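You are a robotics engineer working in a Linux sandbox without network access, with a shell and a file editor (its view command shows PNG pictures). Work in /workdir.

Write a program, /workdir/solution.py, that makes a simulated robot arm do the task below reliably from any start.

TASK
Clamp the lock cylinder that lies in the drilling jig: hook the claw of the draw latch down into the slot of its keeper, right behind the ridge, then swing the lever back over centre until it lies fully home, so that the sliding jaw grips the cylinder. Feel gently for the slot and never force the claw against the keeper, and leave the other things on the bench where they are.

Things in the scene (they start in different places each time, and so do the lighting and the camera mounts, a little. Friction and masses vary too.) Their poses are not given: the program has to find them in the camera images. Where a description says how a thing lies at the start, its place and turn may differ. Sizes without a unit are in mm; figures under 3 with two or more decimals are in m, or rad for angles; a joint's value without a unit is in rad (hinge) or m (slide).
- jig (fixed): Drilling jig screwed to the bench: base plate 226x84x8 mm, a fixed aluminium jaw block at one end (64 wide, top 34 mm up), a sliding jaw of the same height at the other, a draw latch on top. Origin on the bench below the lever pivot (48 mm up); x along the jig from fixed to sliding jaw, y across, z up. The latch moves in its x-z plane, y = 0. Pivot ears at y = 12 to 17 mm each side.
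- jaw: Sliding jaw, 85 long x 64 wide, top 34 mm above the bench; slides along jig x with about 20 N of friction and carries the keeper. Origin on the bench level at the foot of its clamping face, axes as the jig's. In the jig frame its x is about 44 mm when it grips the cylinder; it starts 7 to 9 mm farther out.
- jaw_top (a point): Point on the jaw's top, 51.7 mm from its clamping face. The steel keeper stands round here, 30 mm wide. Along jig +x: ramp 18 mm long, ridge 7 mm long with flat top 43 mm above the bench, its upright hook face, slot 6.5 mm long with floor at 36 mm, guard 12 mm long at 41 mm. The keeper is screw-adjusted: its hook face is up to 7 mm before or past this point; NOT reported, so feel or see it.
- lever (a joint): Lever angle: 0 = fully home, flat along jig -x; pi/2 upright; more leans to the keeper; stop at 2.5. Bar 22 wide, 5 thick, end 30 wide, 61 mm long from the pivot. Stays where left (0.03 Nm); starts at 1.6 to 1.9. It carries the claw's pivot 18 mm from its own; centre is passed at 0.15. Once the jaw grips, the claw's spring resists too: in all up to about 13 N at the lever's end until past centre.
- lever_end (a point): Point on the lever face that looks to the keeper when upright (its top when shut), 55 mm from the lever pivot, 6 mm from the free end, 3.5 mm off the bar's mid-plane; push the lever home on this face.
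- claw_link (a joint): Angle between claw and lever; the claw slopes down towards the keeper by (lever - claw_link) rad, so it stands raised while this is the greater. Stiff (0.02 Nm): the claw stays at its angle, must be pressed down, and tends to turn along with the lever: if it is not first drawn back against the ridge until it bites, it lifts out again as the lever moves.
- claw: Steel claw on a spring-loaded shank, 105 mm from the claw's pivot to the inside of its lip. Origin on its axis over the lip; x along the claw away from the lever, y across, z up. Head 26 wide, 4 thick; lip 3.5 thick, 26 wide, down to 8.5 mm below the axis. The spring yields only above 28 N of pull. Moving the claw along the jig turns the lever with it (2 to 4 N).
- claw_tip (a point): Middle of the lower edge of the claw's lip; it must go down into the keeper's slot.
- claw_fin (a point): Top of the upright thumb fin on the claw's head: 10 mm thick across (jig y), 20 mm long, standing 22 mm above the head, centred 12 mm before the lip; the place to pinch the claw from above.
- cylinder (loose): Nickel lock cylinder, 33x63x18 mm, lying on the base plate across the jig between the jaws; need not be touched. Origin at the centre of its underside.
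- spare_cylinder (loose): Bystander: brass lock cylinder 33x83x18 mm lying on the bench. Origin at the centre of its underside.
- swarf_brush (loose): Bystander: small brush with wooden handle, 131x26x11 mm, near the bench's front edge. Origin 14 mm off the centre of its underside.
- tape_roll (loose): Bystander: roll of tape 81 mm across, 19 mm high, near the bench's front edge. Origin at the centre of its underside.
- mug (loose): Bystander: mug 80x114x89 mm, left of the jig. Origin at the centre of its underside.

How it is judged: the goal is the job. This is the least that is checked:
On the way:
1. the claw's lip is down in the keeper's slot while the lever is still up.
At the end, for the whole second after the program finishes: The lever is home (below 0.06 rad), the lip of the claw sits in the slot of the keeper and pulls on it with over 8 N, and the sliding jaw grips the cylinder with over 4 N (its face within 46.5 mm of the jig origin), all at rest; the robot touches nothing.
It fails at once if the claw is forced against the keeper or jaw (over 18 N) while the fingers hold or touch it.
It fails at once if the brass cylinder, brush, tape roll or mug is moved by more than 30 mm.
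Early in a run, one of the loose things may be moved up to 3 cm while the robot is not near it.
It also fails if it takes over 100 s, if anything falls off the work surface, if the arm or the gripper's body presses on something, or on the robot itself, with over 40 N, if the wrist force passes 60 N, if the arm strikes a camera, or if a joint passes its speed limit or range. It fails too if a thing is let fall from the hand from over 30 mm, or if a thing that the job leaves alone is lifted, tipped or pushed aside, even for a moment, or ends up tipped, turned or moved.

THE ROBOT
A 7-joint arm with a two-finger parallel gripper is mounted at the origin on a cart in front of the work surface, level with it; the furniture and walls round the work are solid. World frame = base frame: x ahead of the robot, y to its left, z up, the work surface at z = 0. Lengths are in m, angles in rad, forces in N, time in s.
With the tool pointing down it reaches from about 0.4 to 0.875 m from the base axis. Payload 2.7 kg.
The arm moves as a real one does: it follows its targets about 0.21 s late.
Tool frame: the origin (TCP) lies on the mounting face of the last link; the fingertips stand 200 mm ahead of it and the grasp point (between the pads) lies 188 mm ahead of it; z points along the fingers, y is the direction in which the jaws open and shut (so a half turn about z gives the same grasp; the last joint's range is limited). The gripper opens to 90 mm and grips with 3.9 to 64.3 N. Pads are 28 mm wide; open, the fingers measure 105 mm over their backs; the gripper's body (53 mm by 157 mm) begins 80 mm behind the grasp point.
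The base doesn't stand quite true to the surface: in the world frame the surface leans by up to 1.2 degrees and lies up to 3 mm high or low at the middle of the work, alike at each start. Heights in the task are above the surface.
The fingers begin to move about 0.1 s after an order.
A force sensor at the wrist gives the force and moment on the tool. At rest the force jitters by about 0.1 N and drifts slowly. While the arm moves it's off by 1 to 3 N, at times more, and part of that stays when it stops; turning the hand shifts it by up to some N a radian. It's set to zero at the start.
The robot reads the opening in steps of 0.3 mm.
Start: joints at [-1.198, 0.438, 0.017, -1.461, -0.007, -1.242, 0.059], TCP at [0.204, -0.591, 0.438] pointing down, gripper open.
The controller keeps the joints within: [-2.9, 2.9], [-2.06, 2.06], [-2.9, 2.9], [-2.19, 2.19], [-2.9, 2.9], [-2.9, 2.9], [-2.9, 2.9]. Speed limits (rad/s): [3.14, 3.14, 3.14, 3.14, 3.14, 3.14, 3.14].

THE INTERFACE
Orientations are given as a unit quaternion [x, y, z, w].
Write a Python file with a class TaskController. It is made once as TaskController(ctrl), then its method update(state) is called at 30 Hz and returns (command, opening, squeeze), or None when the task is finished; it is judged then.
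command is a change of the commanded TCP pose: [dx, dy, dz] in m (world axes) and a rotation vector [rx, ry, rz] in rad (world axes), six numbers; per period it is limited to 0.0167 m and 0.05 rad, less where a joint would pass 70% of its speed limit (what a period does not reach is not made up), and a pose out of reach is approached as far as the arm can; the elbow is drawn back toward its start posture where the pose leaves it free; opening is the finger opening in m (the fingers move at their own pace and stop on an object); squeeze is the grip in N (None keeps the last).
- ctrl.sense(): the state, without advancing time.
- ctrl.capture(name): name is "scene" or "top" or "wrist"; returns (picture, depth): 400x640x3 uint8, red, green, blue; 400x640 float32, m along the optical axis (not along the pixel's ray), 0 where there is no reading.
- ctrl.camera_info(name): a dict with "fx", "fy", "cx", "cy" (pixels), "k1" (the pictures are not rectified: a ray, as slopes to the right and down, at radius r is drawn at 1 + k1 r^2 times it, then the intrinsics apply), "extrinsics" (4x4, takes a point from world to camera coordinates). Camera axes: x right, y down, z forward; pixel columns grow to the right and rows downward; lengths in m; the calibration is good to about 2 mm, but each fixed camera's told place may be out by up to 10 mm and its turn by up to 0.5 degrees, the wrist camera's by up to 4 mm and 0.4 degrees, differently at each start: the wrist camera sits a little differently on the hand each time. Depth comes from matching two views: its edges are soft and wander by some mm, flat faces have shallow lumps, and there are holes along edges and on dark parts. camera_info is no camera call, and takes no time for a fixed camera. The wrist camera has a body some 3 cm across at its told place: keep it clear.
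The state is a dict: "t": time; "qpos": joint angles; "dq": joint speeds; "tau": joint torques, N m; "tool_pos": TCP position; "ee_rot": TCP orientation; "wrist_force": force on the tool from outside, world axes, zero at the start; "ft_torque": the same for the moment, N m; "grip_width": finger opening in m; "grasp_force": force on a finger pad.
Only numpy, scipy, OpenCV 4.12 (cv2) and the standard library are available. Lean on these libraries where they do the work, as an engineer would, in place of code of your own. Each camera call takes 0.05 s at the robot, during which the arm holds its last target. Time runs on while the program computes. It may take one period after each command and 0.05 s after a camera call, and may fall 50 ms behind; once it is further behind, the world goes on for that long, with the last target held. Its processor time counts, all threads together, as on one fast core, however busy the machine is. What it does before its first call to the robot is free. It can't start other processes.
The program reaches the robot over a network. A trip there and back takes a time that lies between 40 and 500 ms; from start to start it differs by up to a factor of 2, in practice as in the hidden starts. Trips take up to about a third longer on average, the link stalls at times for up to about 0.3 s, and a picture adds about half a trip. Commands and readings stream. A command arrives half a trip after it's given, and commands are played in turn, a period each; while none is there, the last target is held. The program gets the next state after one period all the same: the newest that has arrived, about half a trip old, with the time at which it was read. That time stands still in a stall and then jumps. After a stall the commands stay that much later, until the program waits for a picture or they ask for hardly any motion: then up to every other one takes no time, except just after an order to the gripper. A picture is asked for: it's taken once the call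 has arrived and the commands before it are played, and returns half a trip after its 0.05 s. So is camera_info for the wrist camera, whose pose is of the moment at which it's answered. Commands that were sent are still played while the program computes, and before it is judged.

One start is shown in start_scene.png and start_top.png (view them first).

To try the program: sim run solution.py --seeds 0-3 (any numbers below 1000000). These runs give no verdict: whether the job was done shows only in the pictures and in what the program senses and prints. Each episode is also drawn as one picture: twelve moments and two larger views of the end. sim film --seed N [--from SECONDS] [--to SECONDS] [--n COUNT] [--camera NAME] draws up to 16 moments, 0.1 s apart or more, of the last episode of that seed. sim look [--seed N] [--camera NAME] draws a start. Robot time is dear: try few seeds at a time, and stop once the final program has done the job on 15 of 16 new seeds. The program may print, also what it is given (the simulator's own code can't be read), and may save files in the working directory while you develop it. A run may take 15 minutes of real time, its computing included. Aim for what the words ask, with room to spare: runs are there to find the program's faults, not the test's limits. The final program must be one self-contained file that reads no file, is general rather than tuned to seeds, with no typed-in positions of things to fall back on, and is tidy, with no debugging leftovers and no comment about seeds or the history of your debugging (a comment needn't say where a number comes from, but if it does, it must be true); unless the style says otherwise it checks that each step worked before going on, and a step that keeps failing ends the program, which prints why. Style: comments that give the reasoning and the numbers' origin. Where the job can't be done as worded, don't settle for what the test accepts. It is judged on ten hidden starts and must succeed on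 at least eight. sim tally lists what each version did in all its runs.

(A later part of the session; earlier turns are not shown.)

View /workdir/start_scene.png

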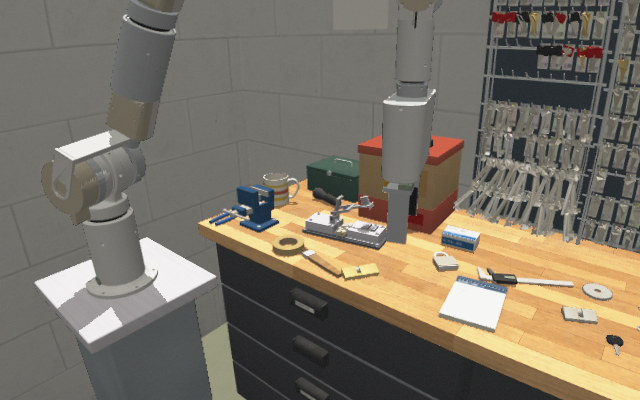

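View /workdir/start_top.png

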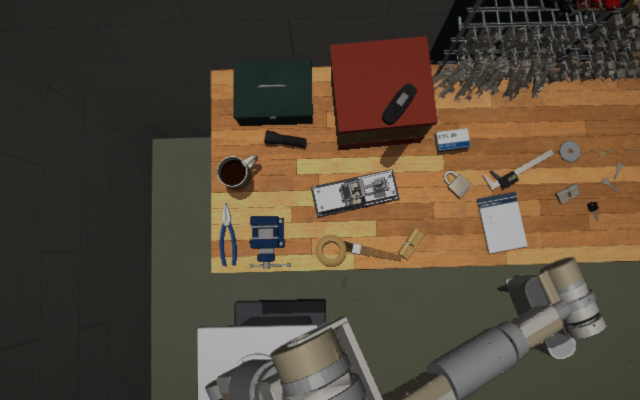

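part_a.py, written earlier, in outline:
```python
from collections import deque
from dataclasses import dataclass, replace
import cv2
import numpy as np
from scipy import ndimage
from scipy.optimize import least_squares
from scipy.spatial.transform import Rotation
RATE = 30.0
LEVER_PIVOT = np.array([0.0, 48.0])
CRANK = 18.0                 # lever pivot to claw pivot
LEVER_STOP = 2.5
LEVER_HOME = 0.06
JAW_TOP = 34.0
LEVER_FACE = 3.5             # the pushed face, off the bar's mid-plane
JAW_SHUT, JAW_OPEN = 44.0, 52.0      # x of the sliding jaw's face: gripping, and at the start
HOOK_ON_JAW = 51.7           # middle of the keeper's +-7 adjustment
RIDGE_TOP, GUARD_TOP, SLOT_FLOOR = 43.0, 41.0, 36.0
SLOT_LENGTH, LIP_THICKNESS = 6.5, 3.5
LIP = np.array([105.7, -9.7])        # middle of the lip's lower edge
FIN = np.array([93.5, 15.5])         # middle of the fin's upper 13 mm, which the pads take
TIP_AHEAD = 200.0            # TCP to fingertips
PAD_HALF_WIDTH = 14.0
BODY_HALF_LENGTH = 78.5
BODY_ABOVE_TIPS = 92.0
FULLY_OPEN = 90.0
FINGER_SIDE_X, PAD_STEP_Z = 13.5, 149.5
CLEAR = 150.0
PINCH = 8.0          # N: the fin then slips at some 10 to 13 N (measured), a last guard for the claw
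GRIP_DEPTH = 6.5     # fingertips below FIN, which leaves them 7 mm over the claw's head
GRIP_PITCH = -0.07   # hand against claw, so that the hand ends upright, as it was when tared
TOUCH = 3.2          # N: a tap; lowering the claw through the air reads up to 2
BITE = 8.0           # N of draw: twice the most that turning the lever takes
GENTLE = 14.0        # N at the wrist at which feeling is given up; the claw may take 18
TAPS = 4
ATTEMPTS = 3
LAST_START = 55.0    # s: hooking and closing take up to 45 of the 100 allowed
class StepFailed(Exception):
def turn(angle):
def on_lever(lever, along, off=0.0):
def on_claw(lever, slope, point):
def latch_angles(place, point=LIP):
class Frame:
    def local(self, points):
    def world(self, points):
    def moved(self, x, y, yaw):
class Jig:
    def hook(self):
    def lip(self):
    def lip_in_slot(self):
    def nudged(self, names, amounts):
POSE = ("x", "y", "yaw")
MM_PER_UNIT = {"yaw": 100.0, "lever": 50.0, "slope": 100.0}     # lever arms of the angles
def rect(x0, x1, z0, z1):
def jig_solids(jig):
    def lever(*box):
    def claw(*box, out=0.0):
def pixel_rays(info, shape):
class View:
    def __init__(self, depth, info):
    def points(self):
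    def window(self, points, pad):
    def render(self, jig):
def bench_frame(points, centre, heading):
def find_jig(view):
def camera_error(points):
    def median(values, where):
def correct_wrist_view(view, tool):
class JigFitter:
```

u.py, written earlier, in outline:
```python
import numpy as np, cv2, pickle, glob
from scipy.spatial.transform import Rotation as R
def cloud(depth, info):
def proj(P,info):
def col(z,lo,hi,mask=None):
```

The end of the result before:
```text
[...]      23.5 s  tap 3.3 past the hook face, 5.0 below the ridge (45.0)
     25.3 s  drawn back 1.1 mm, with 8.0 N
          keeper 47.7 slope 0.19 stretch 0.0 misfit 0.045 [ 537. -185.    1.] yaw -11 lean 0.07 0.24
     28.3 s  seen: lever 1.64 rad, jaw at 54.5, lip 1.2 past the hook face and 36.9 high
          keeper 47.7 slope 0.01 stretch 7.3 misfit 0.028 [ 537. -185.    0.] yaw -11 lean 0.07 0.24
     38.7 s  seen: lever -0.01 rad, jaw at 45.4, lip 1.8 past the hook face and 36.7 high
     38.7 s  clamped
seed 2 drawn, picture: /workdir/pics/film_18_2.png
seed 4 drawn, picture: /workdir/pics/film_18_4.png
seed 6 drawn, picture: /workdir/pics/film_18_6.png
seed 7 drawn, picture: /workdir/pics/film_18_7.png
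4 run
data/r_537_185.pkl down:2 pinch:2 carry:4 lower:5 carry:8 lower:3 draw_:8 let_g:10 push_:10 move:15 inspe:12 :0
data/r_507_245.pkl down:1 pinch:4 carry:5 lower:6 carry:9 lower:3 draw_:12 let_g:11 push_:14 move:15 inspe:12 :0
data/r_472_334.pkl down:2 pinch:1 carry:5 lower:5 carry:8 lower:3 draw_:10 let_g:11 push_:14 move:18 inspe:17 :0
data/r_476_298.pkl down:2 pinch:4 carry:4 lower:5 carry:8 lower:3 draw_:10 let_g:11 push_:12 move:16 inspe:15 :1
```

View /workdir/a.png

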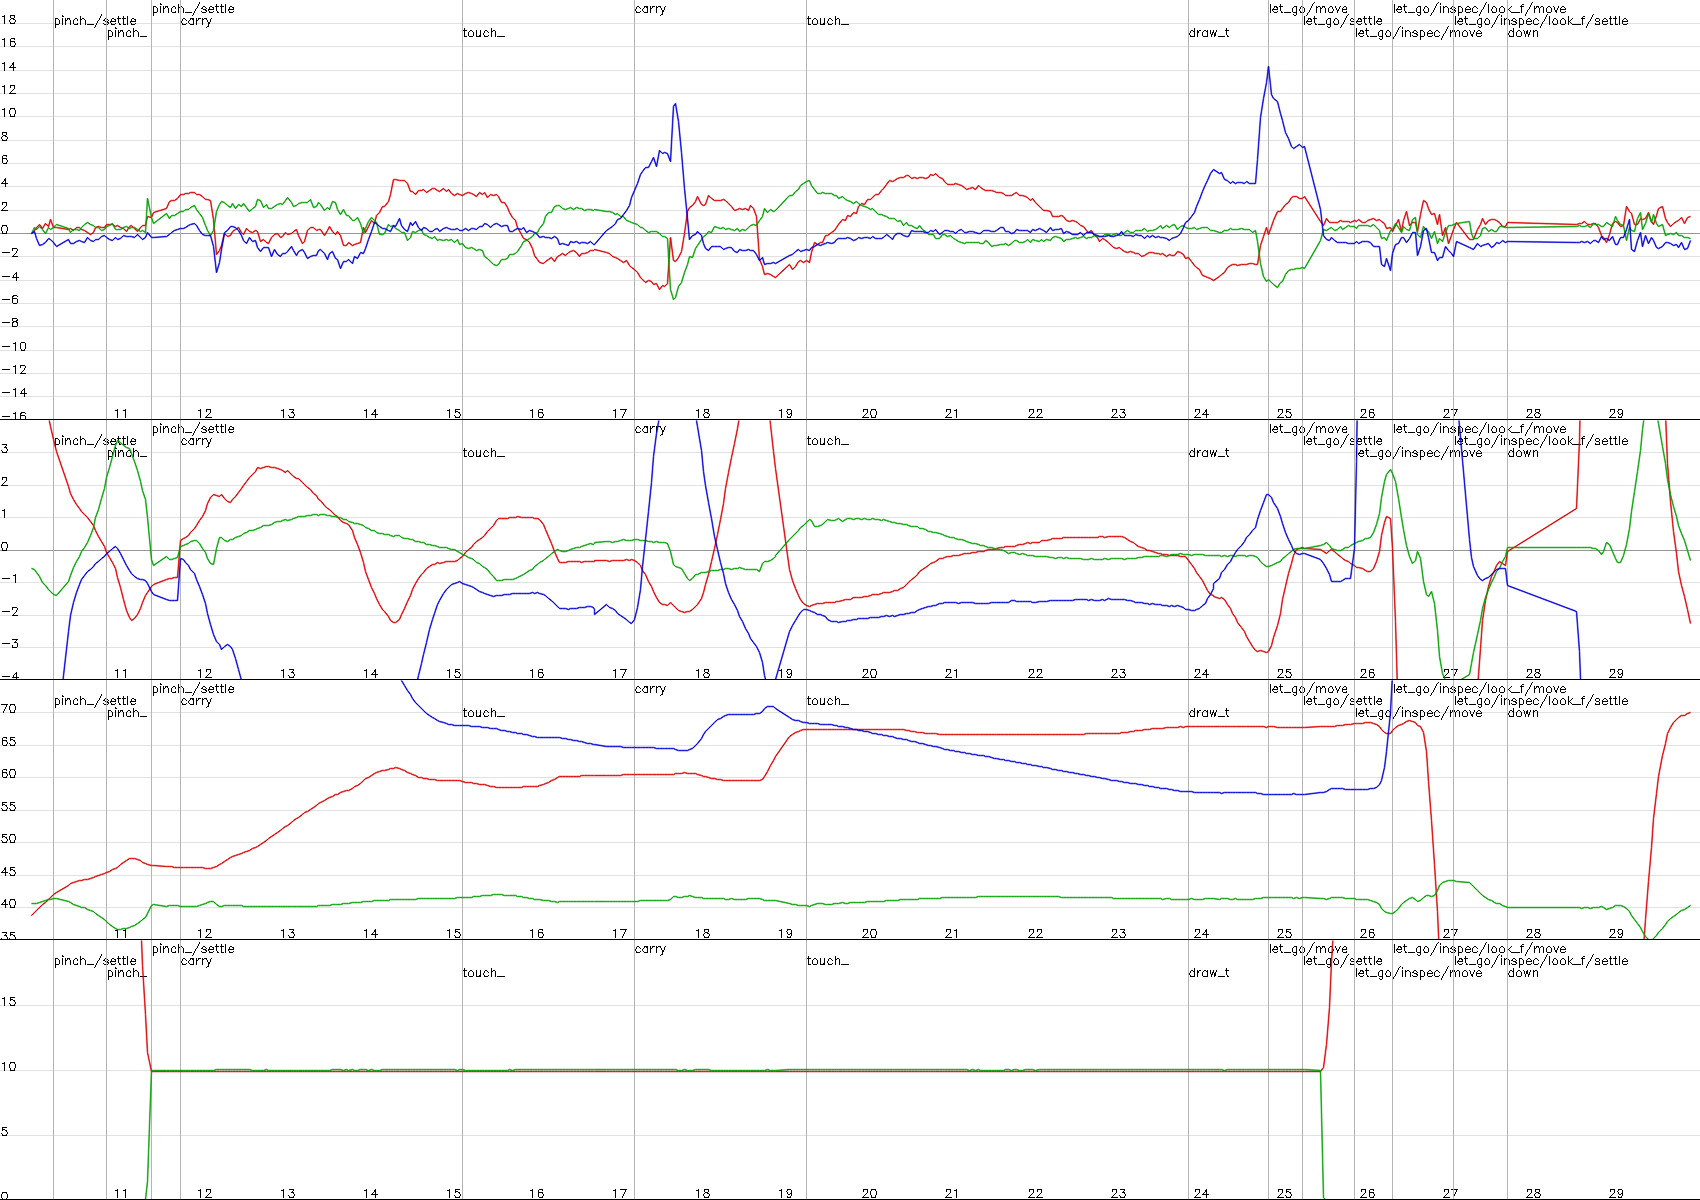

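```bash
cd /workdir; python3 pl.py data/r_507_245.pkl 10 37.5; cat > v6.py <<'E'
from part_a import *
import pickle,sys
from u import col
def load(f):
    log,ax,o,J,V=pickle.load(open(f,'rb')); out=[]
    for j,vs in zip(J,V):
        W=[]
        for dp,valid,info,ca,co in vs:
            v=View(dp/1000,info); v.valid=valid; v.camera=Frame(ca,co); W.append(v)
        out.append((Jig(Frame(j[5],j[6]),*j[:5]),W))
    return out
if __name__=='__main__':
  rows=[]
  for f in sys.argv[1:]:
    row=[]
    for jig,W in load(f):
        F=JigFitter(W,jig)
        for v,w,fl in F.views:
            r=cv2.GaussianBlur(np.minimum(v.render(jig)[w],fl),(0,0),1.1)-v.depth[w]; im=col(r,-12,12,v.valid[w])
            row.append(np.pad(im,((0,400-im.shape[0]),(0,4),(0,0)))[:310])
    rows.append(np.hstack(row))
  w=max(i.shape[1] for i in rows); cv2.imwrite('b.png',cv2.resize(np.vstack([np.pad(i,((0,0),(0,w-i.shape[1]),(0,0))) for i in rows]),None,fx=2,fy=2,interpolation=0))
E
python3 v6.py data/r_472_334.pkl data/r_476_298.pkl
```

View /workdir/a.png

View /workdir/b.png

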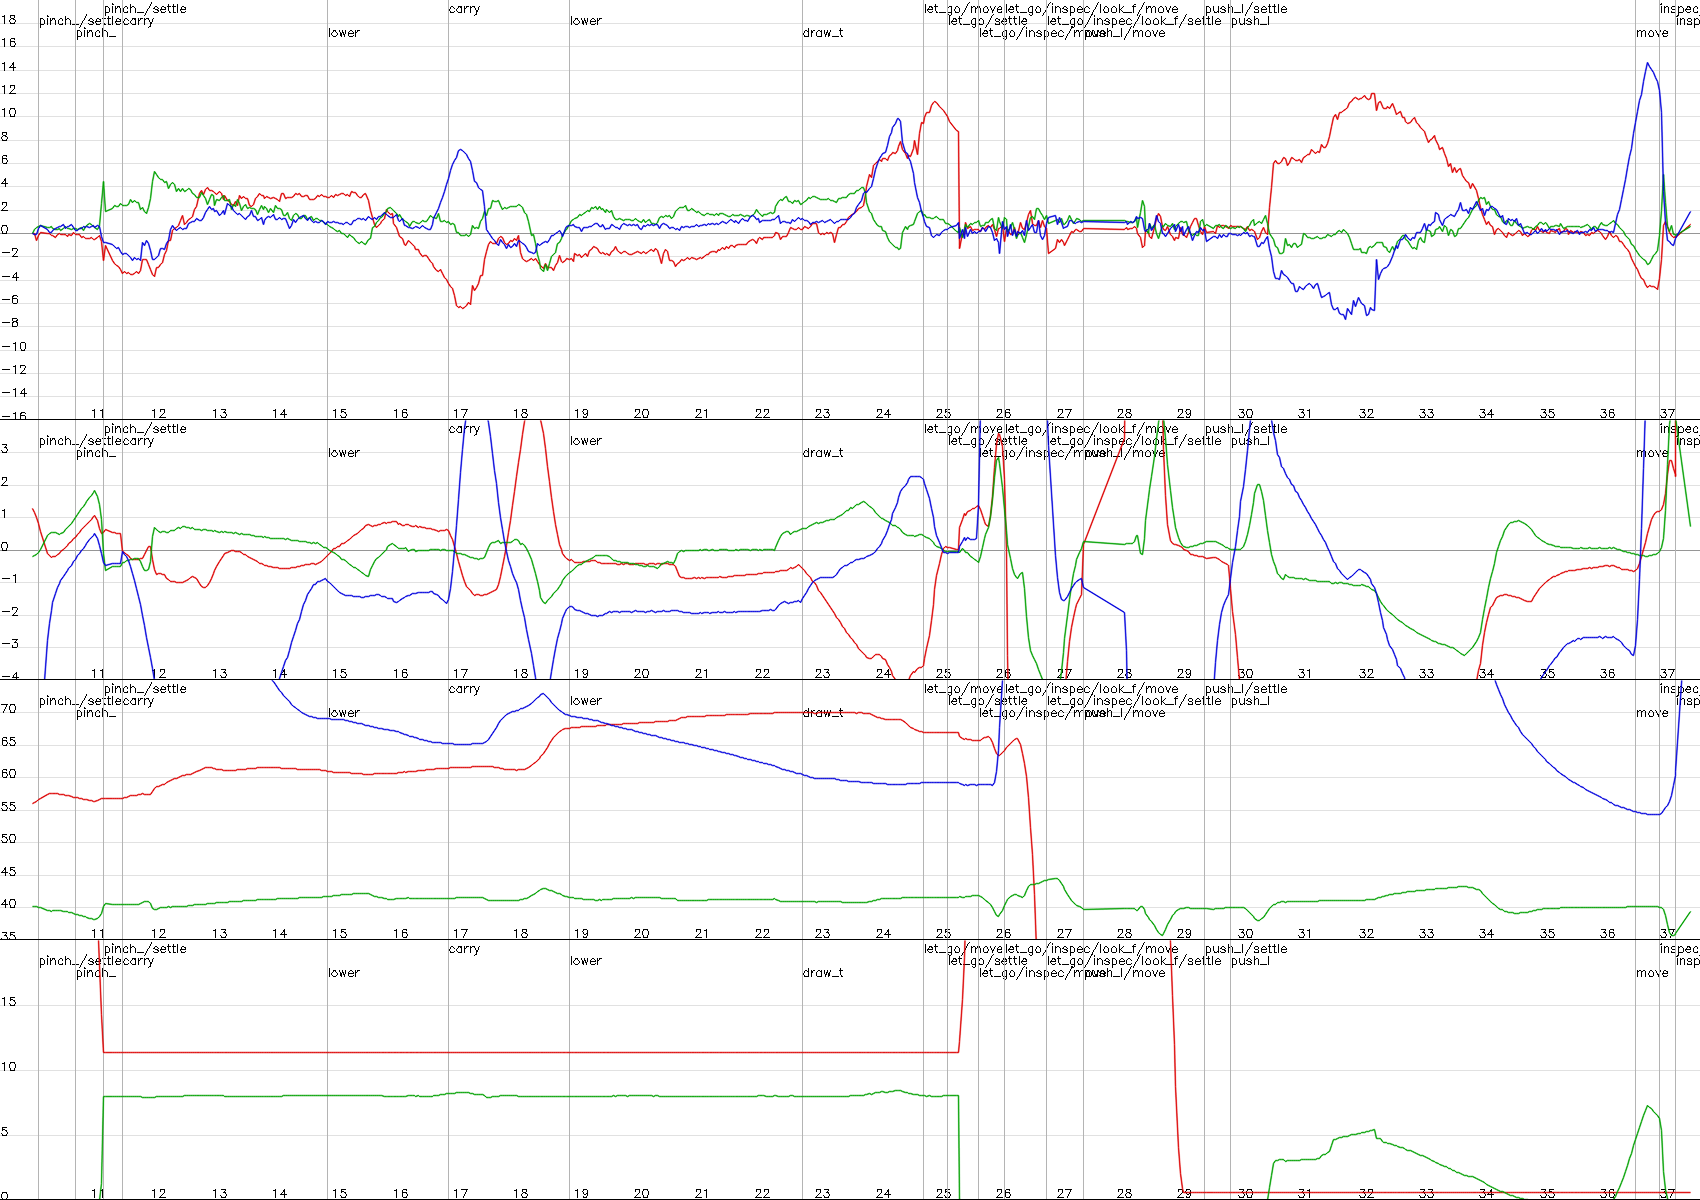

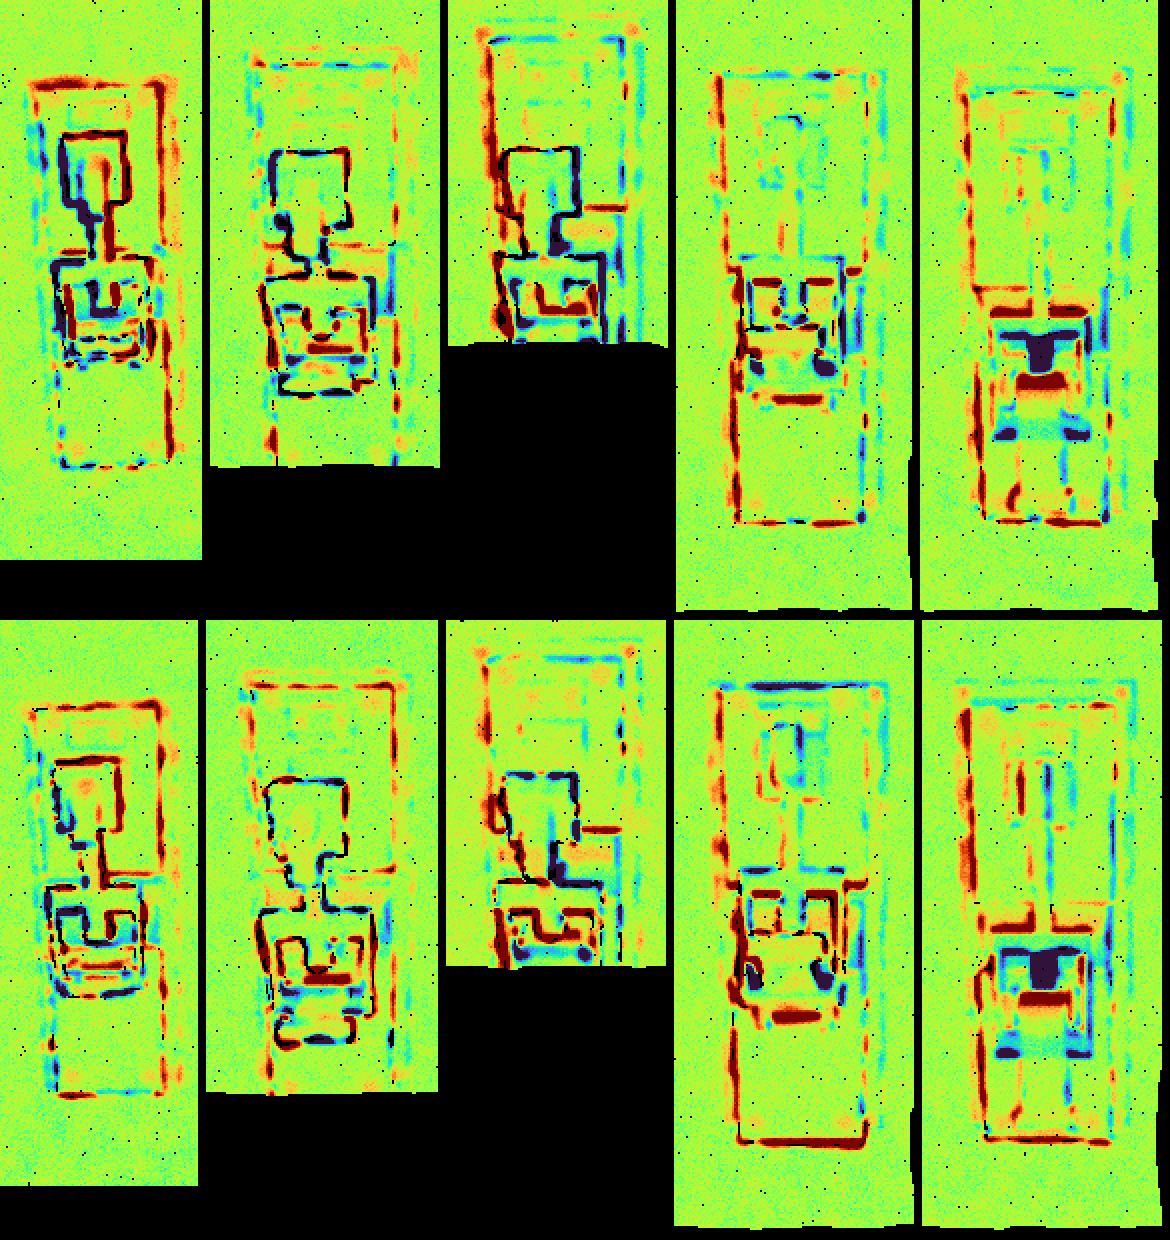

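```bash
cd /workdir; cat > cal2.py <<'E'
import part_a
from part_a import *
from v6 import load
from u import col
from multiprocessing import Pool
D=dict(rear=-72.5,face=12,p0=-78,p1=147,hd0=81.5,hd1=107.3,ht=1,f0=83.7,f1=103.3,ft=22,cb0=42.5,cb1=51.5,cbh=4,lend=59.5,le0=54,lt=3.5,jl=83.5,sp0=26,spw=5,ear=53,earl=8,lo=0,pinr=4,pinw=18,hub=5,lz=0,crank=18,sh=1)
def solids(jig):
    pin=LEVER_PIVOT+turn(-jig.lever)@[-D['crank'],0]
    def lever(*box): return (rect(*box)-[0,D['lz']]) @ turn(np.pi - jig.lever-D['lo']/50).T + LEVER_PIVOT
    def claw(*box, out=0.0): return pin+(rect(*box) + [out, 0.0])@turn(-jig.slope).T
    hook, out = jig.hook, jig.stretch
    ridge = np.array([[-25, JAW_TOP], [0, JAW_TOP], [0, RIDGE_TOP], [-7, RIDGE_TOP]]); r=D['pinr']; h=D['hub']
    centred = [(rect(D['p0'], D['p1'], 0, 8), 42),(rect(48, 138, 8, 12.5), 39),(rect(D['rear'], D['face'], 8, JAW_TOP), 31.5),(rect(13, 46, 8, 22), 31),
        (rect(jig.jaw, jig.jaw + D['jl'], 8, JAW_TOP), 31.5),(ridge + [hook, 0], 15),(rect(hook, hook + SLOT_LENGTH, JAW_TOP, SLOT_FLOOR), 15),(rect(hook + SLOT_LENGTH, hook + 18.5, JAW_TOP, GUARD_TOP), 15),
        (lever(0, 54, -2.5, 2.5), 11),(lever(D['le0'], D['lend'], -D['lt'], D['lt']), 14.5),(lever(D['crank']-r,D['crank']+r,-r,r), D['pinw']),(lever(-h,h,-h,h),12),
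        (claw(D['cb0'], D['cb1'], -D['cbh'], D['cbh']), 22),(claw(D['sp0']+out, 45, -D['spw'], D['spw']), D['spw']),(claw(45, 85 + out, -2, D['sh']), 4),
        (claw(D['hd0'], D['hd1'], -2, D['ht'], out=out), 13),(claw(D['hd1']-3.3, D['hd1'], -9.5, 0, out=out), 13),(claw(D['f0'], D['f1'], 0, D['ft'], out=out), 5)]
    paired = [(rect(-D['earl'], D['earl'], JAW_TOP, D['ear']), 12, 17),(claw(0, 45, -2, 2), 18, 22)]
    return ([(o, -h, h) for o, h in centred] + paired + [(o, -f, -n) for o, n, f in paired])
part_a.jig_solids=solids
K=list(D); S=[]
for f in ('472_334','476_298','507_245','537_185','505_168','462_246'):
    L=load('data/r_%s.pkl'%f)
    for i,(jig,W) in enumerate(L):
        F=JigFitter(W,jig); S.append([F,('jaw','keeper','lever','slope') if i==0 else ('jaw','lever','slope') if i==1 else ('jaw','lever','slope','stretch'),[np.zeros(3) for _ in W]])
def res(F,jig,offs):
    out=[];vs=F.views
    for v,o in zip(vs,offs):
        F.views=[v]; out.append(F.residuals(jig.nudged(POSE,o)))
    F.views=vs; return np.concatenate(out)
def block(a):
    i,jig,offs,d=a; D.update(d); F,names,_=S[i]; r=res(F,jig,offs); C=[]
    for k in K:
        D[k]+=.5;p=res(F,jig,offs);D[k]-=1;m=res(F,jig,offs);D[k]+=.5;C.append(p-m)
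    for n in names: C.append(res(F,jig.nudged([n],[.5]),offs)-res(F,jig.nudged([n],[-.5]),offs))
    for j in range(len(offs)):
        for e in np.eye(3)*.5:
            C.append(res(F,jig,[o+e*(k==j) for k,o in enumerate(offs)])-res(F,jig,[o-e*(k==j) for k,o in enumerate(offs)]))
    J=np.stack(C,1).astype(float); w=1/(1+(r/8)**2); return (J*w[:,None]).T@J,J.T@(w*r),np.log1p((r/3)**2).mean()
jigs=[s[0].jig for s in S]; offs=[s[2] for s in S]; n=len(K)
with Pool(4) as P:
  for it in range(16):
    B=P.map(block,[(i,jigs[i],offs[i],dict(D)) for i in range(len(S))]); N=n+sum(len(b[1])-n for b in B); H=np.eye(N)*30;g=np.zeros(N);p=n;I=[]
    for h,gg,_ in B:
        ix=np.r_[:n,p:p+len(gg)-n]; p+=len(gg)-n; H[np.ix_(ix,ix)]+=h; g[ix]+=gg; I.append(ix[n:])
    dx=-1.4*np.linalg.solve(H,g); print(np.mean([b[2] for b in B]).round(4),end=' ')
    for k,v in zip(K,dx): D[k]+=v
    for i,ix in enumerate(I):
        m=len(S[i][1]); jigs[i]=jigs[i].nudged(S[i][1],dx[ix[:m]]); offs[i]=[o+d for o,d in zip(offs[i],dx[ix[m:]].reshape(-1,3))]
print({k:round(float(v),1) for k,v in D.items()})
for j,o in zip(jigs,offs): print(np.round([j.jaw,j.keeper,j.lever,j.slope,j.stretch],2),np.round(o,1).tolist())
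E
time OMP_NUM_THREADS=1 python3 cal2.py
```

```text
0.3573 0.3042 0.2919 0.2862 0.2847 0.2835 0.2837 0.2838 0.2841 0.283 0.2833 0.2834 0.2833 0.282 0.2826 0.2812 {'rear': -74.0, 'face': 11.7, 'p0': -79.6, 'p1': 146.8, 'hd0': 82.4, 'hd1': 108.0, 'ht': 1.1, 'f0': 85.1, 'f1': 104.2, 'ft': 22.2, 'cb0': 41.8, 'cb1': 52.1, 'cbh': 3.2, 'lend': 60.9, 'le0': 51.2, 'lt': 3.2, 'jl': 84.9, 'sp0': 27.5, 'spw': 5.3, 'ear': 54.4, 'earl': 7.8, 'lo': 2.4, 'pinr': 4.0, 'pinw': 22.5, 'hub': 5.9, 'lz': -0.5, 'crank': 17.0, 'sh': 2.5}
[53.2  56.97  1.77 -0.46  0.  ] [[1.4, -1.3, -0.3], [0.7, 0.5, -0.7], [0.4, 1.6, -0.6]]
[53.   55.71  2.11  0.16  0.  ] [[0.2, 0.9, -0.4]]
[ 4.438e+01  5.571e+01 -5.000e-02  2.000e-02  1.333e+01] [[1.2, 0.9, -0.3]]
[54.48 57.68  1.66 -0.44  0.  ] [[0.8, -0.3, -0.5], [0.2, 0.1, -0.2], [-0.6, 0.6, 0.1]]
[54.2  56.27  2.18  0.14  0.  ] [[-0.8, 1.0, -0.3]]
[ 4.461e+01  5.627e+01 -6.000e-02  1.000e-02  1.405e+01] [[0.2, 1.0, 0.2]]
[52.37 54.51  1.76 -0.32  0.  ] [[-0.3, 0.9, 0.2], [1.4, -0.3, -0.3], [1.0, -0.2, -0.1]]
[51.99 54.48  1.94  0.17  0.  ] [[0.2, 0.6, 0.2]]
[ 4.467e+01  5.448e+01 -4.000e-02  2.000e-02  1.099e+01] [[0.2, 1.3, -0.1]]
[52.82 48.66  1.81 -0.28  0.  ] [[0.3, -0.5, 0.6], [1.3, -0.2, 0.2], [0.6, 0.7, -0.4]]
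[52.85 47.7   1.62  0.17  0.  ] [[-0.7, 0.5, 0.7]]
[ 4.39e+01  4.77e+01 -4.00e-02  1.00e-02  5.04e+00] [[0.4, 0.5, 0.7]]
[53.82 50.74  1.68 -0.33  0.  ] [[-1.5, -0.0, 0.3], [0.1, -0.3, -0.3], [0.7, 1.1, -0.8]]
[53.74 50.58  1.81  0.18  0.  ] [[-1.1, 0.4, 0.2]]
[ 4.411e+01  5.058e+01 -5.000e-02  2.000e-02  7.080e+00] [[0.7, 0.1, 0.4]]
[53.37 51.4   1.8  -0.19  0.  ] [[0.3, 0.2, 0.1], [0.3, -0.3, -0.1], [-0.1, 0.3, 0.0]]
[52.96 50.11  1.81  0.18  0.  ] [[0.2, 0.3, 0.3]]
[ 4.412e+01  5.011e+01 -5.000e-02  1.000e-02  7.960e+00] [[0.6, 0.7, 0.2]]

real	0m41.999s
user	2m23.190s
sys	0m1.652s
```

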